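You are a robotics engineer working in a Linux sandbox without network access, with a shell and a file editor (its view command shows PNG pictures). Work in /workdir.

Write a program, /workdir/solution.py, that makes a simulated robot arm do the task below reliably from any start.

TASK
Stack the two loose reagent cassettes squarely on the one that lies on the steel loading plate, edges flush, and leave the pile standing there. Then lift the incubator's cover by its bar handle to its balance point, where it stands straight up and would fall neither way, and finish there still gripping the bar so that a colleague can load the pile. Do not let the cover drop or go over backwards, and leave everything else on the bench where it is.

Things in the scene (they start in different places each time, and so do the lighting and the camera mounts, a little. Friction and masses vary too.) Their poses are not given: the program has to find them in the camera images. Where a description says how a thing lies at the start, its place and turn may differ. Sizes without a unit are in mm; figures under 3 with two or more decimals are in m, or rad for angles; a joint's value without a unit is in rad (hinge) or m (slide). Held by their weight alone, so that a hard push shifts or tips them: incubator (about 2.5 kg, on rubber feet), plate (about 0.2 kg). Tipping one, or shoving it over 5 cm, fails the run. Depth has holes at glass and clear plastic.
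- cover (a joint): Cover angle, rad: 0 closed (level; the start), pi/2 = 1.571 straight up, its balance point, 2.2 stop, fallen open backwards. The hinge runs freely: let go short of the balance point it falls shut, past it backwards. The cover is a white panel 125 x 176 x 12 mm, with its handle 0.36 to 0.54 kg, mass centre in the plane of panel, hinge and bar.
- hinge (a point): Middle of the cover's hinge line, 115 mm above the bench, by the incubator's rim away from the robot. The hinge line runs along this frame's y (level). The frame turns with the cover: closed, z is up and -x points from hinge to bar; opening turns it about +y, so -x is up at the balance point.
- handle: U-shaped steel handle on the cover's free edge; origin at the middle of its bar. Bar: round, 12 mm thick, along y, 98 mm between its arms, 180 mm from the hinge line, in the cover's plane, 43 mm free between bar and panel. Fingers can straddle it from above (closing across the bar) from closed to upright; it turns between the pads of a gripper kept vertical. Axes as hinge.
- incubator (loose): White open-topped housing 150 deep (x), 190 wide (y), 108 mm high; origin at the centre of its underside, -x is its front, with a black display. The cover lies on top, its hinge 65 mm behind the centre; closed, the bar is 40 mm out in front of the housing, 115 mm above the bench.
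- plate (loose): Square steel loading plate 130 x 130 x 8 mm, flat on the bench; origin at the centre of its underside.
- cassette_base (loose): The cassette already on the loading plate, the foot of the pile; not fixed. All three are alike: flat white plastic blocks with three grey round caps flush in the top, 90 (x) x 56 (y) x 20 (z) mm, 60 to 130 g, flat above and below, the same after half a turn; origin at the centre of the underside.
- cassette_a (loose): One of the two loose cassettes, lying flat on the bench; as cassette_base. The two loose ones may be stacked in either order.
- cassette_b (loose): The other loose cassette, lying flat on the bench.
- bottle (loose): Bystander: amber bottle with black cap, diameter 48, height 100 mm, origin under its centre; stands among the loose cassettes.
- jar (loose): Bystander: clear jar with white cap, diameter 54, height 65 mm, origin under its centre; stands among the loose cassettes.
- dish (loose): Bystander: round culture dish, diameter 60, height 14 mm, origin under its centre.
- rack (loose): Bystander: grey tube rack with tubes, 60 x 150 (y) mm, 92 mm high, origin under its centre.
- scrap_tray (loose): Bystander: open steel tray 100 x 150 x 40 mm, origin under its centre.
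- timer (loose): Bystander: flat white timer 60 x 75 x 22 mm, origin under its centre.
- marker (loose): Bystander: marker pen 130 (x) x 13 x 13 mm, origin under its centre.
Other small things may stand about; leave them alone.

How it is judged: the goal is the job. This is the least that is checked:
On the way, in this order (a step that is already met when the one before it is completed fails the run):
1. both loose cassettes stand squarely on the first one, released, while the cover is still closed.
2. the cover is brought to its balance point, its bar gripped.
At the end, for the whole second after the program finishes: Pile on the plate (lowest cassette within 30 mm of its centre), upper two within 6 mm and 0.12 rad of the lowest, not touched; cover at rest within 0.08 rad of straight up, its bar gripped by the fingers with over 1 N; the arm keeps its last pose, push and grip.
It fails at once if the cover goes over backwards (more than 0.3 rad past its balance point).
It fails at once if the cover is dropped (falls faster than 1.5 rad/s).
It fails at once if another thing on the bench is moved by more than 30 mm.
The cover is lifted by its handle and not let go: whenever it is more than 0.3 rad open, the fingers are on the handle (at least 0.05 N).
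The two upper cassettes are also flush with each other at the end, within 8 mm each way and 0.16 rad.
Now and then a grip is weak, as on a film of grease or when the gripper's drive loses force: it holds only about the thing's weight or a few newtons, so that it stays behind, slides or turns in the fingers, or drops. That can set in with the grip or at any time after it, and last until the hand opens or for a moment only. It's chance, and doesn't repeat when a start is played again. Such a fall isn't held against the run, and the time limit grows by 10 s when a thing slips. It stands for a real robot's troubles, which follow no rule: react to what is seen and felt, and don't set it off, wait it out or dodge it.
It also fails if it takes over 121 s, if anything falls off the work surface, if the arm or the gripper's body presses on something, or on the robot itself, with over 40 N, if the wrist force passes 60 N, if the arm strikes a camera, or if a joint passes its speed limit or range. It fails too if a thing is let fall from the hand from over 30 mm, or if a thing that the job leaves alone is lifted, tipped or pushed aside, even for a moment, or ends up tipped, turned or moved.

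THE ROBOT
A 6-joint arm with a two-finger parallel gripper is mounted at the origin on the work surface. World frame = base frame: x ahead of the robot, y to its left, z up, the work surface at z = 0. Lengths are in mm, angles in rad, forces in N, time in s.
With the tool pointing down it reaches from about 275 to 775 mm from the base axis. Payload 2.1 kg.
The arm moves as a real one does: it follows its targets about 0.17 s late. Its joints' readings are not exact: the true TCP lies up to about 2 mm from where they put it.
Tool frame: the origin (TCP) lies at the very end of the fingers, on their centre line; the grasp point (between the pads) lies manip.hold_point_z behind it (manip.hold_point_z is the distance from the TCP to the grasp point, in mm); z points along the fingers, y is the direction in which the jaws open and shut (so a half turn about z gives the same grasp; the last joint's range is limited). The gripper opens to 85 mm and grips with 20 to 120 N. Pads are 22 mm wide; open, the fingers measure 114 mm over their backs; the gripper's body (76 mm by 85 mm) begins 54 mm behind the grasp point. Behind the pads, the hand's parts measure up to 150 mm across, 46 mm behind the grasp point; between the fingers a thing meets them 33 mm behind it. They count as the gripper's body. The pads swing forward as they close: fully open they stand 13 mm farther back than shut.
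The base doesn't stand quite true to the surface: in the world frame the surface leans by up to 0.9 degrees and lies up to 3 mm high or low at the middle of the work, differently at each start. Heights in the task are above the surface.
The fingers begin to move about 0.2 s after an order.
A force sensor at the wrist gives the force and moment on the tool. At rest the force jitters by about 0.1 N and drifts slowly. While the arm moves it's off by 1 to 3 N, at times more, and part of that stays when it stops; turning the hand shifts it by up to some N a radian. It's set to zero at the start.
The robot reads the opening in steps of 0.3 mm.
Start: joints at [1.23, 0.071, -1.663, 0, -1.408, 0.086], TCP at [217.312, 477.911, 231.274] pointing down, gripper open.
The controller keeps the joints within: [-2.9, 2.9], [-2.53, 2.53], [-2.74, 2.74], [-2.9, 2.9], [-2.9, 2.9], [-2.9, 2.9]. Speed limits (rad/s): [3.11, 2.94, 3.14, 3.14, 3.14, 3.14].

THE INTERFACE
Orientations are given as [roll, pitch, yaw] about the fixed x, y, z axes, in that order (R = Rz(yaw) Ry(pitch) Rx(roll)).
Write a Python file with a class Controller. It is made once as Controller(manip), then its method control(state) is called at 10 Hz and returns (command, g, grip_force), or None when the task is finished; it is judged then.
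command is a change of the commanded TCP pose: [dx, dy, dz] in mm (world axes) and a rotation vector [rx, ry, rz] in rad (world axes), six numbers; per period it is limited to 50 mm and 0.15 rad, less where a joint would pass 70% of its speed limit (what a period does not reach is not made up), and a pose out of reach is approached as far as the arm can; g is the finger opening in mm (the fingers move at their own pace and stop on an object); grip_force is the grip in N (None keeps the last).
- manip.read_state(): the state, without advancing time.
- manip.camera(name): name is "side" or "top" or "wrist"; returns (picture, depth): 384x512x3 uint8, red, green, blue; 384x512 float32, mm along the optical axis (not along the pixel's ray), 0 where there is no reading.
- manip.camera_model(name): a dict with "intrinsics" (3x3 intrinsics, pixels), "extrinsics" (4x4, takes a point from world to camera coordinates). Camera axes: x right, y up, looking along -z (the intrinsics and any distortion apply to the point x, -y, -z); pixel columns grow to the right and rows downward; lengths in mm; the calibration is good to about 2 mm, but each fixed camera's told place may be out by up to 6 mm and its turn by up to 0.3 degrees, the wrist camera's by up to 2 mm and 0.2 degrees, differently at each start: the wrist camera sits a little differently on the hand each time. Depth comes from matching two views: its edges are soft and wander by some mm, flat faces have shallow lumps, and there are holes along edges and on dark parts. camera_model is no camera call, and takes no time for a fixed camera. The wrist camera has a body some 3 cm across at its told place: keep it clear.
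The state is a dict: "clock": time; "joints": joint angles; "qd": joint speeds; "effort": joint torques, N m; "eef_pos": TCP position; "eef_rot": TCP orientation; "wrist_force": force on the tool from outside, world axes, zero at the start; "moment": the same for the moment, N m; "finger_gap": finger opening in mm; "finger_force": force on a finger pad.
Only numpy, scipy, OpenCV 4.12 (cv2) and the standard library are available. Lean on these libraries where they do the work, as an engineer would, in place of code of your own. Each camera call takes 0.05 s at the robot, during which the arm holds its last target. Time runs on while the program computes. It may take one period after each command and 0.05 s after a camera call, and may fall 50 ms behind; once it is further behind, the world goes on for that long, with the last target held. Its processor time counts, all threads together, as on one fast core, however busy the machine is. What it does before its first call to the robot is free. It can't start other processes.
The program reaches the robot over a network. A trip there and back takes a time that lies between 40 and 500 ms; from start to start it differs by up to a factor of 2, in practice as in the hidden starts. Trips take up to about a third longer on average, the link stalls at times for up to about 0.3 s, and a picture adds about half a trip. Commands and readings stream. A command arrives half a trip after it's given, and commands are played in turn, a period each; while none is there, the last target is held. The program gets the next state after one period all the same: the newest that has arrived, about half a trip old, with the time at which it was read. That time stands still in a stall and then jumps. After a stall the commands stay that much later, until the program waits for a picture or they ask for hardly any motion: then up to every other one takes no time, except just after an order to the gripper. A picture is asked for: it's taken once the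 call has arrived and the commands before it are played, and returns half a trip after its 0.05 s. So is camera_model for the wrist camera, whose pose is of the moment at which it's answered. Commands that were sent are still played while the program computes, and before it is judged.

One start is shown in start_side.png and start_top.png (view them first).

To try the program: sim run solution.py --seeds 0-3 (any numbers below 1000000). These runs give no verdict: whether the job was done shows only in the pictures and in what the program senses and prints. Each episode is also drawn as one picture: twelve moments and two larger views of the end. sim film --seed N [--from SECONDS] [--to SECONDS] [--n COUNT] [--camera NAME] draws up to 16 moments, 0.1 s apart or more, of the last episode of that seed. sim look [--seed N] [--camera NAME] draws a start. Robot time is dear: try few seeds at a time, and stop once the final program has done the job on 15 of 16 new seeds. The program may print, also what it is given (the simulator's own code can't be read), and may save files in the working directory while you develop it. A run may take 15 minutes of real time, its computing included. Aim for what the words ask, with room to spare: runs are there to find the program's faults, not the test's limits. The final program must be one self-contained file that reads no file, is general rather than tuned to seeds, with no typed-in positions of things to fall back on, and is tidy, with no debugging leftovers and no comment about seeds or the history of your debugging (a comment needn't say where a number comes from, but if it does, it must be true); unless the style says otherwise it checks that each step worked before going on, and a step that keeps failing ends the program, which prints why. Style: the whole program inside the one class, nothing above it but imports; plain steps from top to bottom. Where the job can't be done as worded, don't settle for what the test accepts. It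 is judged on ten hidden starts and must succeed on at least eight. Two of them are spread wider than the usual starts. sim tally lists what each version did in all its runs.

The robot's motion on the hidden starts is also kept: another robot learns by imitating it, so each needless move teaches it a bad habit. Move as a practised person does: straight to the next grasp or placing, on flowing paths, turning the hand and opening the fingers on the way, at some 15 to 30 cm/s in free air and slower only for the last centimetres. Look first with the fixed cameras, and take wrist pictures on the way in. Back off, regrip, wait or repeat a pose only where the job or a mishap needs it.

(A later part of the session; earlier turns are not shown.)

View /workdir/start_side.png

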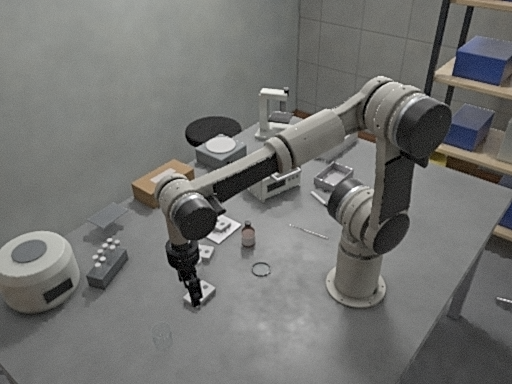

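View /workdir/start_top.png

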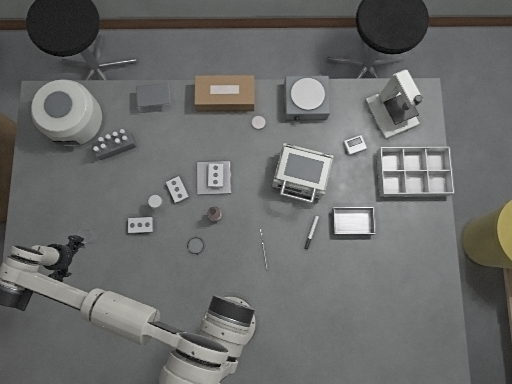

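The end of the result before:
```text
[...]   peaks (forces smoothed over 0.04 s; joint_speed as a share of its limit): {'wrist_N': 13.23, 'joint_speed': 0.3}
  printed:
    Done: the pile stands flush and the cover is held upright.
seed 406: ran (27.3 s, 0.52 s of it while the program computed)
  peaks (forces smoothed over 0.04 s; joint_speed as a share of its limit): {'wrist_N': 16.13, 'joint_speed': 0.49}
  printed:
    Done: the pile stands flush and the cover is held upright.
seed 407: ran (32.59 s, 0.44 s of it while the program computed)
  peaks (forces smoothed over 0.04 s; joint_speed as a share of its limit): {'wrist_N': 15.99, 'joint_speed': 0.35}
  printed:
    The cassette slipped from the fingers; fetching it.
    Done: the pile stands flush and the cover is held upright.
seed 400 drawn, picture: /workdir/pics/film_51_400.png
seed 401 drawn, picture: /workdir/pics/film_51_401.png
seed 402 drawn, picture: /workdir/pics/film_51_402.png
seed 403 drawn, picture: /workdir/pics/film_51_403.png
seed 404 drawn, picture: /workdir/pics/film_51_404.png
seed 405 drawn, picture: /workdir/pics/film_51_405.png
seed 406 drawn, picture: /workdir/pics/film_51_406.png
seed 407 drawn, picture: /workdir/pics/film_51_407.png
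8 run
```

```bash
cd /workdir && sim run solution.py --seeds 408-415 2>&1 | tail -80; ls pics | tail -30
```

```bash
cd /workdir && cat solution.py
```

```text
seed 408: ran (28.69 s, 0.47 s of it while the program computed)
  peaks (forces smoothed over 0.04 s; joint_speed as a share of its limit): {'wrist_N': 13.23, 'joint_speed': 0.38}
  printed:
    Done: the pile stands flush and the cover is held upright.
seed 409: ran (28.43 s, 0.38 s of it while the program computed)
  peaks (forces smoothed over 0.04 s; joint_speed as a share of its limit): {'wrist_N': 14.49, 'joint_speed': 0.42}
  printed:
    Done: the pile stands flush and the cover is held upright.
seed 410: ran (29.19 s, 0.53 s of it while the program computed)
  peaks (forces smoothed over 0.04 s; joint_speed as a share of its limit): {'wrist_N': 13.68, 'joint_speed': 0.3}
  printed:
    Done: the pile stands flush and the cover is held upright.
seed 411: ran (30.16 s, 0.31 s of it while the program computed)
  peaks (forces smoothed over 0.04 s; joint_speed as a share of its limit): {'wrist_N': 13.01, 'joint_speed': 0.51}
  printed:
    Done: the pile stands flush and the cover is held upright.
seed 412: ran (30.71 s, 0.49 s of it while the program computed)
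  peaks (forces smoothed over 0.04 s; joint_speed as a share of its limit): {'wrist_N': 13.89, 'joint_speed': 0.4}
  printed:
    Done: the pile stands flush and the cover is held upright.
seed 413: ran (29.73 s, 0.5 s of it while the program computed)
  peaks (forces smoothed over 0.04 s; joint_speed as a share of its limit): {'wrist_N': 13.98, 'joint_speed': 0.47}
  printed:
    Done: the pile stands flush and the cover is held upright.
seed 414: ran (29.29 s, 0.48 s of it while the program computed)
  peaks (forces smoothed over 0.04 s; joint_speed as a share of its limit): {'wrist_N': 14.38, 'joint_speed': 0.41}
  printed:
    Done: the pile stands flush and the cover is held upright.
seed 415: ran (28.54 s, 0.55 s of it while the program computed)
  peaks (forces smoothed over 0.04 s; joint_speed as a share of its limit): {'wrist_N': 14.52, 'joint_speed': 0.5}
  printed:
    Done: the pile stands flush and the cover is held upright.
seed 408 drawn, picture: /workdir/pics/film_59_408.png
seed 409 drawn, picture: /workdir/pics/film_59_409.png
seed 410 drawn, picture: /workdir/pics/film_59_410.png
seed 411 drawn, picture: /workdir/pics/film_59_411.png
seed 412 drawn, picture: /workdir/pics/film_59_412.png
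seed 413 drawn, picture: /workdir/pics/film_59_413.png
seed 414 drawn, picture: /workdir/pics/film_59_414.png
seed 415 drawn, picture: /workdir/pics/film_59_415.png
8 run
look_18.png
look_19.png
look_2.png
look_20.png
look_21.png
look_22.png
look_23.png
look_24.png
look_25.png
look_26.png
look_27.png
look_28.png
look_29.png
look_3.png
look_30.png
look_31.png
look_32.png
look_33.png
look_34.png
look_35.png
look_36.png
look_37.png
look_4.png
look_5.png
look_6.png
look_7.png
look_8.png
look_9.png
part_0_120.png
part_1_117.png
```

```text
from itertools import permutations, product
from types import SimpleNamespace

import cv2
import numpy as np
from scipy.interpolate import BPoly
from scipy.ndimage import gaussian_filter1d
from scipy.spatial.transform import Rotation, Slerp


class Controller:
    """Stacks two cassettes on a third, then lifts the incubator's cover upright.

    The steps are generators that yield one command per control period. Poses are 4x4 matrices in
    the world frame, in mm. A cassette's frame is at the centre of its top face, x along it, z up.
    """

    PERIOD = 0.1
    SPEED, SOFT_SPEED, COVER_SPEED = 270.0, 45.0, 120.0  # mm/s
    ACCELERATION = 600.0                                 # mm/s^2
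    TURN_SPEED = 1.2                                     # rad/s
    WRIST_RANGE, REACH = 2.7, 760.0
    MARGIN = 22.0                                        # room kept round the hand in transit
    GRIP = 20.0                                          # N
    TRIES = 5

    LENGTH, WIDTH, THICKNESS = 90.0, 56.0, 20.0          # cassette
    CAP_SIZE, CAP_PITCH = 18.0, 28.0
    PLATE = 8.0                                          # its thickness
    BOTTLE_RADIUS, BOTTLE_HEIGHT = 24.0, 100.0
    GLASS_HEIGHT = 70.0                                  # assumed where the depth has a hole
    WIDE, NARROW = 72.0, 65.0                            # finger openings round a cassette
    CASSETTE_DEPTH = 18.5                                # TCP below the top face
    LOOK_HEIGHT = 70.0                                   # wrist pictures: this far above the goal
    PILE_LOOK_HEIGHT, PILE_LOOK_BACK = 11.0, 34.0        # the pile's far cap shows past the load

    COVER_TOP, PANEL_MIDDLE = 121.0, 68.5                # above the bench; in front of the hinge
    ARC_RADIUS, BAR_SIZE = 180.0, 12.0                   # hinge line to bar; the bar's thickness
    BAR_OPENING, BAR_DEPTH = 30.0, 28.0                  # depth: TCP below the bar's axis
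    BAR_STIFFNESS = 12.0                                 # N/mm, of fingers and incubator together

    class Failure(Exception):
        """A step that keeps failing; it ends the program."""

    def __init__(self, manip):
        self.manip = manip
        self.steps = self.job()

    def control(self, state):
        self.state = state
        try:
            return next(self.steps, None)
        except self.Failure as why:
            print("Stopped:", why)
            return None

    # ---------------------------------------------------------------- the job

    def job(self):
        yield from self.survey()
        yield from self.build_pile()
        yield from self.open_cover()
        print("Done: the pile stands flush and the cover is held upright.")

    def survey(self):
        """Find the bench, the cassettes, the cover and the obstacles from above."""
        self.home = self.target = self.tool_pose()
        self.opening = self.state["finger_gap"]
        model = self.manip.camera_model("wrist")
        self.lens = model["intrinsics"]
        self.mount = np.linalg.inv(model["extrinsics"] @ self.home)
        self.aligned = False
        self.held = None  # the carried cassette, in the tool's frame
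        for _ in range(self.TRIES):
            view = self.top_view()
            self.find_bench(view)
            self.hinge = self.find_cover(view)
            cassettes = self.find_cassettes(view)
            if len(cassettes) < 3:  # the hand may hide one
                under_hand = self.find_cassettes((yield from self.wrist_view()))
                cassettes += [c for c in under_hand if self.nearest(cassettes, c, 50.0) is None]
            cassettes = [c for c in cassettes if 10 < self.height(c[:3, 3]) < 40][:3]
            if len(cassettes) == 3 and self.hinge is not None:
                break
        else:
            raise self.Failure("three cassettes and the cover were not all seen from above")
        *loose, base = sorted(cassettes, key=lambda c: self.height(c[:3, 3]))
        loose.sort(key=lambda c: self.apart(c, self.home) - self.apart(c, base))
        self.pile = [self.lying(base, self.PLATE + self.THICKNESS)]
        self.loose = [self.lying(c, self.THICKNESS) for c in loose]
        self.obstacles, self.glass = self.find_obstacles(view)

    def build_pile(self):
        """Look at the next cassette; unless it already lies flush on the pile, put it there."""
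        tries = 0
        while self.loose:
            cassette, view = yield from self.inspect(self.loose.pop(0))
            if self.is_flush(cassette, self.pile[-1], 2.0):
                self.pile.append(self.turned_like(cassette, self.target))
                continue
            tries += 1
            if tries > 2 * self.TRIES:
                raise self.Failure("the cassettes could not be stacked flush")
            levels = len(self.pile)
            if (yield from self.pick(cassette, view)):
                cassette = yield from self.place(cassette)
            self.loose.insert(levels - len(self.pile), cassette)  # one taken off the pile goes first

    def inspect(self, guess):
        """Hover over where a cassette should be and measure it with the wrist camera."""
        self.opening = np.clip(self.opening, self.NARROW, self.WIDE)
        for _ in range(self.TRIES):
            grasp = self.hand(self.level(guess[:3, 3], self.grasp_yaw(guess)), self.CASSETTE_DEPTH)
            yield from self.travel(self.raised(grasp, self.LOOK_HEIGHT))
            view = yield from self.wrist_view()
            cassette = self.stray_cassette(view, guess)
            if cassette is not None:
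                self.align_survey(cassette[:3, 3] - guess[:3, 3])
                return cassette, view
            print("No cassette under the hand; looking from above.")
            yield from self.travel(self.home)
            guess = self.stray_cassette(self.top_view(), guess)
            if guess is None:
                break
        raise self.Failure("a cassette is lost, or does not lie caps up")

    def pick(self, cassette, view):
        """Grip the cassette across its width. True if the fingers hold it."""
        grasp, self.opening = self.choose_grasp(cassette, view)
        yield from self.follow(self.approach(grasp), soft=8.0)
        if (yield from self.close_on(self.WIDTH)):
            self.held, self.last_held = self.in_tool(cassette), self.target
            return True
        print("The grip on the cassette did not hold; gripping again.")
        yield from self.release(self.NARROW)
        return False

    def place(self, cassette):
        """Carry the held cassette to the pile and set it down. Returns where to look for it next."""
        yaw, misses = self.place_yaw(self.target)[1], 0
        for _ in range(self.TRIES):
            firm = self.grips(self.WIDTH)  # a grip that weakens on the way calls for a stop and a look
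            there = yield from self.travel(self.pile_hover(yaw, misses),
                                           lambda: self.carrying() and (self.grips(self.WIDTH) or not firm))
            view = (yield from self.wrist_view()) if self.carrying() else None
            if not self.carrying():
                return self.fallen()
            below = self.measure_load_and_pile(view)
            if there and below is not None:
                break
            misses += there
        else:
            raise self.Failure("the pile and the held cassette were not both seen")

        # Seen from its other end, the pile seems shifted by twice the camera mount's error.
        tolerance = 4.0 if below[:3, 0] @ self.pile[-1][:3, 0] > 0 else 7.0
        if len(self.pile) == 1 or self.is_flush(below, self.pile[-1], tolerance, rise=0.0):
            self.pile[-1] = below
            goal = below @ self.shift(z=self.THICKNESS + 0.2)
        else:
            print("The pile has been disturbed; putting this cassette back to set it right.")
            self.pile.pop()
            self.loose.insert(0, below)
            goal = self.turned_like(cassette, self.target)
            if not (yield from self.travel(self.raised(goal @ np.linalg.inv(self.held), 20.0), self.carrying)):
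                return self.fallen()
        if not (yield from self.follow(self.approach(goal @ np.linalg.inv(self.held)), 10.0, self.carrying)):
            return self.fallen()
        yield from self.wait(1)
        yield from self.release(self.NARROW)
        return goal

    def fallen(self):
        """Where to look for a cassette that has just left the fingers: from high enough to clear
        it if it lies on the pile or stands on end."""
        print("The cassette slipped from the fingers; fetching it.")
        cassette, self.held = self.last_held @ self.held, None
        return self.lying(cassette, 65.0)

    def open_cover(self):
        """Grip the bar from above and lead it round the hinge with the hand kept vertical."""
        for _ in range(self.TRIES):
            self.opening = self.BAR_OPENING
            yaw = self.nearest_yaw(self.yaw(self.hinge) + np.pi / 2, self.bar_pose(0, 0))
            yield from self.travel(self.raised(self.bar_pose(0, yaw), 100.0) @ self.shift(x=-15.0))
            hinge = self.measure_cover((yield from self.wrist_view()))
            if hinge is None:
                print("The closed cover was not recognised; looking again.")
                continue
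            self.hinge = hinge
            yield from self.follow(self.approach(self.bar_pose(0, yaw)), soft=8.0)
            self.force_zero = self.state["wrist_force"]
            if (yield from self.close_on(self.BAR_SIZE)) and (yield from self.lift_cover(yaw)):
                return
            print("The grip on the bar did not hold; gripping it again.")
            yield from self.release(self.BAR_OPENING)
        raise self.Failure("the cover could not be lifted")

    def lift_cover(self, yaw):
        """True once the cover stands upright with its bar gripped; otherwise it is left shut."""
        self.angle = self.sag = 0.0
        yield from self.swing(np.pi / 2, yaw)
        if self.holds(self.BAR_SIZE) and self.state["finger_force"] > 2.0:
            # Give way to the bar in the cover's plane, so that little strain stays on the incubator.
            yielded = (self.state["eef_pos"] - self.target[:3, 3]) @ self.hinge[:3, :3]
            _, y, z = yielded + self.bar_force() / self.BAR_STIFFNESS
            yield self.command(self.shift(*self.hinge[:3, :3] @ (0, y, z)) @ self.target)
            return True

        # Set the cover down. The bar may have slid in the pads, so feel for the seat before letting go.
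        yield from self.swing(self.BAR_DEPTH / self.ARC_RADIUS, yaw)
        while self.holds(self.BAR_SIZE) and self.bar_force()[2] < 9 and self.angle * self.ARC_RADIUS + self.sag > -9:
            self.angle -= 0.6 / self.ARC_RADIUS
            yield self.command(self.raised(self.bar_pose(self.angle, yaw), self.sag))
        return False

    def swing(self, goal, yaw):
        """Turn the cover to `goal`, braking if the bar is lost. The push along the cover shows how
        far the bar has slid towards the fingertips (the sag); the hand rides that much higher."""
        speed = 0.0
        while self.angle != goal:
            x, _, z = self.local(self.hinge, self.state["eef_pos"] + self.up * self.BAR_DEPTH)
            angle = np.arctan2(z, -x)
            push = self.bar_force() @ (-np.cos(angle), 0, np.sin(angle))
            excess = push - np.clip(push, -5.0, 5.0)
            if excess:
                yielded = np.hypot(x, z - self.BAR_SIZE / 2 * np.sin(angle) - self.sag) - self.ARC_RADIUS
                misfit = yielded + excess / self.BAR_STIFFNESS
                self.sag += np.clip(0.4 * misfit * np.sin(angle) / (np.sin(angle) ** 2 + 0.1), -1.5, 1.5)

            left = abs(goal - self.angle) * self.ARC_RADIUS
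            wanted = min(self.COVER_SPEED * np.clip(1.3 - abs(excess) / 15, 0.25, 1), 12 + 3.5 * left)
            speed = min(wanted, speed + self.ACCELERATION / 2 * self.PERIOD) if self.holds(self.BAR_SIZE) else speed / 2
            if speed < 10:
                return
            step = speed * self.PERIOD
            self.angle = goal if step >= left else self.angle + np.copysign(step / self.ARC_RADIUS, goal - self.angle)
            yield self.command(self.raised(self.bar_pose(self.angle, yaw), self.sag))
        yield from self.settle()

    def bar_force(self):
        """The bar's force on the hand, in the hinge's axes."""
        return (self.state["wrist_force"] - self.force_zero) @ self.hinge[:3, :3]

    # ---------------------------------------------------------------- choosing hand poses

    def hand(self, frame, depth):
        """The tool pointing down onto a frame, x along its x, the TCP `depth` below its origin."""
        return frame @ np.diag([1.0, -1.0, -1.0, 1.0]) @ self.shift(z=depth)

    def bar_pose(self, angle, yaw):
        """The tool on the bar when the cover is `angle` open. As the bar turns it rolls on the pad
        it leans on, towards the fingertips by about its own radius."""
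        rise = (self.ARC_RADIUS + self.BAR_SIZE / 2) * np.sin(angle)
        bar = self.hinge @ self.shift(x=-self.ARC_RADIUS * np.cos(angle), z=rise)
        across = np.copysign(np.pi / 2, np.sin(yaw - self.yaw(self.hinge)))
        return self.hand(bar @ self.spin(across), self.BAR_DEPTH)

    def pile_hover(self, yaw, misses=0):
        """The tool holding its load just over the pile and a little short of it; further back and
        higher for each look that has missed the pile."""
        tilt = 0.0 if self.held is None else self.LENGTH / 2 * abs(self.held[2, 0])
        x, _, z = (0.0, 0.0, -self.CASSETTE_DEPTH) if self.held is None else self.held[:3, 3]
        back = x + self.PILE_LOOK_BACK + 22.0 * misses
        height = tilt + self.THICKNESS + self.PILE_LOOK_HEIGHT + 45.0 * misses
        return self.hand(self.level(self.pile[-1][:3, 3], yaw) @ self.shift(x=-back, z=height), -z)

    def leg_time(self, start, goal):
        """About how long a move takes, with a penalty past the reach or the last joint's range."""
        turn = self.wrap(self.yaw(goal) - self.yaw(start))
        wrist = self.wrap(np.arctan2(start[1, 3], start[0, 3]) - self.yaw(start))
        swing = np.arctan2(goal[1, 3], goal[0, 3]) - np.arctan2(start[1, 3], start[0, 3])
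        barred = abs(wrist + swing - turn) > self.WRIST_RANGE
        beyond = max(np.hypot(*goal[:2, 3]) - self.REACH, 0.0)
        seconds = max(self.apart(start, goal) / self.SPEED, abs(turn) / self.TURN_SPEED)
        return seconds + 0.2 * abs(turn) + 100 * barred + 0.1 * beyond

    def nearest_yaw(self, yaw, goal):
        return min((yaw, yaw + np.pi), key=lambda a: self.leg_time(self.target, self.level(goal[:3, 3], a)))

    def place_yaw(self, start):
        """(cost, yaw) of the better way round to bring a cassette from `start` to the pile."""
        options = []
        for yaw in self.yaw(self.pile[-1]) + np.array([0, np.pi]):
< truncated lines 285-524 >
...g / 2])

    def align_survey(self, offset):
        """The first close look shows how far the top camera is out; move its findings by that."""
        if not self.aligned and np.linalg.norm(offset) < 25:
            for pose in self.pile + self.loose + [self.hinge]:
                pose[:3, 3] += offset
            for points in (self.obstacles, self.glass, self.bench):
                points += offset
        self.aligned = True

    def find_caps(self, view):
        """World positions of the round rims of a cap's size that lie whole on a face. Rims are
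        traced in local contrast, which gloss and soft shadows hardly change."""
        shade = np.log(np.float32(view.grey) + 10)
        contrast = cv2.GaussianBlur(shade, (0, 0), 0.8) - cv2.GaussianBlur(shade, (0, 0), 2.5)
        depth = cv2.medianBlur(view.depth, 5)
        raised = cv2.dilate(np.uint8((self.height(view.points) > 8) & (view.depth > 0)), np.ones((3, 3)))
        contrast[(raised == 0) | (np.linalg.norm(view.points[..., :2], axis=2) > self.REACH + 100)] = 0
        rims = []
        for level in (-0.008, -0.016, -0.03, -0.06):
            for contour in cv2.findContours(np.uint8(contrast < level), cv2.RETR_LIST, cv2.CHAIN_APPROX_NONE)[0]:
                if not 8 <= len(contour) < 250:
                    continue
                contour = contour[:, 0]
                pixel = depth[tuple(contour[0, ::-1])] / view.focal
                if not 1.5 * self.CAP_SIZE < len(contour) * pixel < 4 * self.CAP_SIZE:
                    continue
                centre, axes, degrees = cv2.fitEllipseDirect(contour)
                if abs((max(axes) + 0.7) * pixel - self.CAP_SIZE) > 2 + 1.3 * pixel or min(axes) < 0.55 * max(axes):
                    continue
                turned = (contour - centre) @ self.spin(np.radians(degrees))[:2, :2]
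                error = np.std(np.linalg.norm(turned / axes, axis=1)) * np.mean(axes)
                if error < 0.7:
                    rims.append((error, centre, max(axes)))
        caps = []
        for _, centre, size in sorted(rims):
            disc = np.zeros(depth.shape, np.uint8)
            cv2.circle(disc, (round(centre[0]), round(centre[1])), round(0.62 * size + 1), 1, -1)
            depths = view.depth[(disc > 0) & (view.depth > 0)]
            if len(depths) > 10 and np.percentile(depths, 2) > 0.992 * np.median(depths) - 8:
                cap = view.eye + view.rays @ (*centre, 1) * np.median(depths)
                if all(np.linalg.norm(cap - other) > self.CAP_SIZE / 2 for other in caps):
                    caps.append(cap)
        return np.array(caps).reshape(-1, 3)

    def find_cassettes(self, view):
        """Poses of the cassettes of which at least two neighbouring caps are seen."""
        caps = view.caps = self.find_caps(view)
        points = view.points[view.depth > 0]
        scored = []
        for middle, end in permutations(caps, 2):
            noise = 1.5 + 0.002 * np.linalg.norm(middle - view.eye)
            if abs(np.linalg.norm(end - middle) - self.CAP_PITCH) > noise:
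                continue
            slots = (caps - middle) @ (end - middle) / np.sum((end - middle) ** 2)
            slots = np.clip(np.round(slots), -1, 1)
            own = np.linalg.norm(caps - middle - slots[:, None] * (end - middle), axis=1) < 1.5 * noise

            # The face's plane comes from the depth; the caps' rays, cut with it, give the rest.
            near = points[np.abs(points[:, 0] - middle[0]) < 50]
            near = near[np.linalg.norm(near - middle, axis=1) < 50]
            between = near[np.linalg.norm(near - (middle + end) / 2, axis=1) < 22]
            if len(between) < 30:
                continue
            cassette = self.frame(middle, end - middle, self.fit_plane(between, (noise, noise))[1])
            face = near[(np.abs(self.local(cassette, near)) < (40, 22, noise + 1)).all(axis=1)]
            if len(face) < 30 or cassette[:3, 2] @ self.up < 0.5:
                continue
            centre, normal = self.fit_plane(face, (noise,))
            rays = caps[own] - view.eye
            spots = view.eye + rays * ((centre - view.eye) @ normal / (rays @ normal))[:, None]
            direction, origin = np.polyfit(slots[own], spots, 1)
            cassette = self.frame(origin, direction, normal)
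            support = self.support(view, cassette)
            if support > 0.35:
                scored.append((support + own.sum(), cassette))
        cassettes = []
        for _, cassette in sorted(scored, key=lambda item: -item[0]):
            if not any((np.abs(self.local(c, cassette[:3, 3])) < (60, 30, 10)).all() for c in cassettes):
                cassettes.append(cassette)
        return cassettes

    def support(self, view, cassette):
        """The share of a cassette's top that the depth confirms, less twice the share it sees past.
        From afar rims are too small to trust, so there the caps' pattern must show as well."""
        x, y = np.meshgrid(np.arange(-40.0, 41.0, 2), np.arange(-22.0, 23.0, 2))
        columns, rows, depths = self.project(view, cassette, x, y)
        error = cv2.remap(view.depth, columns, rows, cv2.INTER_NEAREST) - depths
        tolerance = 3 + 0.004 * depths
        confirmed = np.abs(error) < tolerance
        if depths.mean() > 700:
            off_cap = np.hypot(x - self.CAP_PITCH * np.round(x / self.CAP_PITCH), y) - self.CAP_SIZE / 2
            shades = cv2.remap(view.grey, columns, rows, cv2.INTER_LINEAR)
            pattern = np.clip(off_cap, -2, 2)
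            if not (confirmed.mean() > 0.5 and np.corrcoef(shades[confirmed], pattern[confirmed])[0, 1] > 0.7):
                return 0.0
        return confirmed.mean() - 2 * np.mean(error > tolerance + 4)

    def measure_load_and_pile(self, view):
        """Find how the cassette sits in the hand, and return the pile's top; None if either is not seen."""
        seen = self.find_cassettes(view)
        load = self.nearest(seen, self.target @ self.held, 25.0)
        if load is None:
            load = self.target @ self.held
            if self.support(view, load) < 0.7:
                return None
        top = self.nearest([c for c in seen if c is not load], self.pile[-1], 45.0)
        if top is None:
            top = self.measure_far_end(view, self.turned_like(self.pile[-1], self.target))

        # The pads centre the cassette, so a sideways offset in the picture is the camera mount's.
        correction = self.shift(y=-self.in_tool(load)[1, 3])
        self.mount, self.held = correction @ self.mount, correction @ self.in_tool(load)
        return None if top is None else self.target @ correction @ self.in_tool(top)

    def measure_far_end(self, view, expected):
        """The pose of a mostly hidden cassette, from its far cap and the edge beyond that."""
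        far_cap = self.nearest([self.shift(*cap) for cap in view.caps], expected @ self.shift(self.CAP_PITCH), 12.0)
        if far_cap is None:
            return None
        end = self.frame(far_cap[:3, 3], expected[:3, 0], expected[:3, 2])

        # The direction in which the shades along the end's edge add up to the sharpest step.
        x, y = np.meshgrid(self.LENGTH / 2 - self.CAP_PITCH + np.arange(-3, 1.6, 0.25), np.arange(-23.0, 23.5, 0.5))
        grey, turns, steps = np.float32(view.grey), np.linspace(-0.15, 0.15, 101), []
        for turn in turns:
            columns, rows, _ = self.project(view, end @ self.spin(turn), x, y)
            shades = cv2.remap(grey, columns, rows, cv2.INTER_LINEAR)
            steps.append(np.sum(np.diff(shades.mean(axis=0)) ** 2))
        turn = turns[np.argmax(gaussian_filter1d(steps, 2, mode="nearest"))]
        top = end @ self.spin(turn) @ self.shift(-self.CAP_PITCH)
        return top if abs(turn) < 0.13 and self.support(view, top) > 0.15 else None

    def stray_cassette(self, view, guess):
        """The cassette nearest to `guess` that is neither in the pile nor waiting its turn."""
        def accounted_for(cassette):
            return any(self.apart(c, cassette) < 30 and abs(c[2, 3] - cassette[2, 3]) < 10
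                       for c in self.pile + self.loose)
        return self.nearest([c for c in self.find_cassettes(view) if not accounted_for(c)], guess, np.inf)

    def is_flush(self, upper, lower, tolerance, rise=THICKNESS):
        offset = np.linalg.inv(lower) @ self.turned_like(upper, lower)
        return (np.abs(offset[:2, 3]).max() < tolerance and abs(offset[2, 3] - rise) < 4
                and Rotation.from_matrix(offset[:3, :3]).magnitude() < 0.02 * tolerance)

    def find_cover(self, view):
        """The hinge's frame, roughly, from the flat patch that has the panel's height and size."""
        patch = np.uint8(np.abs(self.height(view.points) - self.COVER_TOP - 2) < 12)
        patch = cv2.morphologyEx(cv2.medianBlur(patch, 3), cv2.MORPH_OPEN, np.ones((7, 7)))
        count, labels = cv2.connectedComponents(patch)
        for label in range(1, count):
            points = view.points[(labels == label) & (np.abs(self.height(view.points) - self.COVER_TOP) < 15)]
            centre, sides, degrees = cv2.minAreaRect(np.float32(points[:, :2]))
            if abs(min(sides) - 132) < 25 and abs(max(sides) - 180) < 25:
                yaw = np.radians(degrees) + np.pi / 2 * (sides[0] > sides[1])
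                yaw += np.pi * (np.dot(centre, (np.cos(yaw), np.sin(yaw))) < 0)
                panel = self.level([*centre, np.median(points[:, 2])], yaw)
                return panel @ self.shift(x=self.PANEL_MIDDLE, z=-self.BAR_SIZE / 2)
        return None

    def measure_cover(self, view):
        """The hinge's frame, exactly: the outline of panel and handle fitted to the wrist depth."""
        x, y, z = np.moveaxis(self.local(self.hinge, view.points), -1, 0)
        panel = (np.abs(x + 75) < 35) & (np.abs(y) < 65) & (np.abs(z - 6) < 12)
        if panel.sum() < 1000:
            return None
        centre, normal = self.fit_plane(view.points[panel], (3, 2))
        origin = self.hinge[:3, 3] + normal * ((centre - self.hinge[:3, 3]) @ normal - self.BAR_SIZE / 2)
        hinge = self.frame(origin, self.hinge[:3, 0], normal)

        z = self.local(hinge, view.points)[..., 2]
        solid = np.float32(np.where(view.depth > 0, np.clip((z + 5) / 6, 0, 1), 0.5))
        unhidden = cv2.erode(np.uint8((view.depth == 0) | (z < 15)), np.ones((9, 9)))
        x, y = np.meshgrid(np.arange(-215.0, -35.0), np.arange(-115.0, 116.0))
        columns, rows, _ = self.project(view, hinge @ self.shift(z=3.0), x, y)
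        solid = cv2.remap(solid, columns, rows, cv2.INTER_LINEAR)
        unhidden = cv2.remap(unhidden, columns, rows, cv2.INTER_NEAREST)

        def slab(front, half_width):
            return np.clip(np.minimum(x - front, half_width - np.abs(y)) + 0.5, 0, 1)

        outline = np.float32(np.maximum(slab(-131, 88), slab(-186, 60) - slab(-174, 49)))
        warp = np.eye(2, 3, dtype=np.float32)
        try:
            for blur in (6.0, 1.5):
                match, warp = cv2.findTransformECC(
                    cv2.GaussianBlur(outline, (0, 0), blur), cv2.GaussianBlur(solid, (0, 0), blur), warp,
                    cv2.MOTION_EUCLIDEAN, (cv2.TERM_CRITERIA_COUNT | cv2.TERM_CRITERIA_EPS, 30, 1e-5), unhidden, 1)
        except cv2.error:
            return None
        corner = np.array([x[0, 0], y[0, 0]])
        moved = warp @ (*-corner, 1) + corner
        return hinge @ self.shift(*moved) @ self.spin(np.arctan2(warp[1, 0], warp[0, 0])) if match > 0.92 else None

    # ---------------------------------------------------------------- geometry

    def tool_pose(self):
        return self.pose(Rotation.from_euler("xyz", self.state["eef_rot"]).as_matrix(), self.state["eef_pos"])

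    def height(self, points):
        return (points - self.bench) @ self.up

    def level(self, position, yaw):
        """A frame parallel to the bench."""
        return self.frame(position, np.array([np.cos(yaw), np.sin(yaw), 0]), self.up)

    def lying(self, cassette, height):
        """The cassette laid level, its top `height` above the bench."""
        position = cassette[:3, 3]
        return self.level(position + self.up * (height - self.height(position)), self.yaw(cassette))

    def raised(self, pose, height):
        return self.shift(*self.up * height) @ pose

    def outline(self, cassette):
        """Points on a cassette's top face."""
        points = product(np.linspace(-0.5, 0.5, 7) * self.LENGTH, np.linspace(-0.5, 0.5, 5) * self.WIDTH, [0])
        return np.array(list(points)) @ cassette[:3, :3].T + cassette[:3, 3]

    def turned_like(self, cassette, other):
        """The same cassette, its frame given a half turn if that brings x nearer to `other`'s."""
        return cassette @ self.spin(np.pi * (cassette[:3, 0] @ other[:3, 0] < 0))

    def frame(self, origin, direction, normal):
        y = np.cross(normal, direction)
        y /= np.linalg.norm(y)
        return self.pose(np.column_stack([np.cross(y, normal), y, normal]), origin)

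    def shift(self, x=0.0, y=0.0, z=0.0):
        return self.pose(np.eye(3), (x, y, z))

    def in_tool(self, cassette):
        return np.linalg.inv(self.target) @ self.turned_like(cassette, self.target)

    def spin(self, angle, axis="z"):
        return self.pose(Rotation.from_euler(axis, angle).as_matrix(), (0, 0, 0))

    @staticmethod
    def pose(rotation, position):
        pose = np.eye(4)
        pose[:3, :3], pose[:3, 3] = rotation, position
        return pose

    @staticmethod
    def fit_plane(points, tolerances):
        """(point, upward normal) of a plane, refitted to the points within each tolerance in turn."""
        inliers = points = points[::1 + len(points) // 6000]
        for tolerance in (*tolerances, np.inf):
            centre = inliers.mean(axis=0)
            normal = np.linalg.eigh((inliers - centre).T @ (inliers - centre))[1][:, 0]
            distances = np.abs((points - centre) @ normal)
            inliers = points[distances <= max(tolerance, np.percentile(distances, 10))]
        return centre, normal * np.sign(normal[2])

    @staticmethod
    def nearest(poses, goal, limit):
        distances = [np.linalg.norm(pose[:3, 3] - goal[:3, 3]) for pose in poses]
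        return poses[int(np.argmin(distances))] if poses and min(distances) < limit else None

    @staticmethod
    def local(frame, points):
        return (points - frame[:3, 3]) @ frame[:3, :3]

    @staticmethod
    def around(pose, points):
        """The points near enough to matter to a hand at this pose."""
        return points[np.abs(points[:, :2] - pose[:2, 3]).max(axis=1) < 160]

    @staticmethod
    def apart(first, second):
        """Horizontal distance between two poses."""
        return np.linalg.norm(first[:2, 3] - second[:2, 3])

    @staticmethod
    def yaw(pose):
        return np.arctan2(pose[1, 0], pose[0, 0])

    @staticmethod
    def wrap(angle):
        return (angle + np.pi) % (2 * np.pi) - np.pi
```

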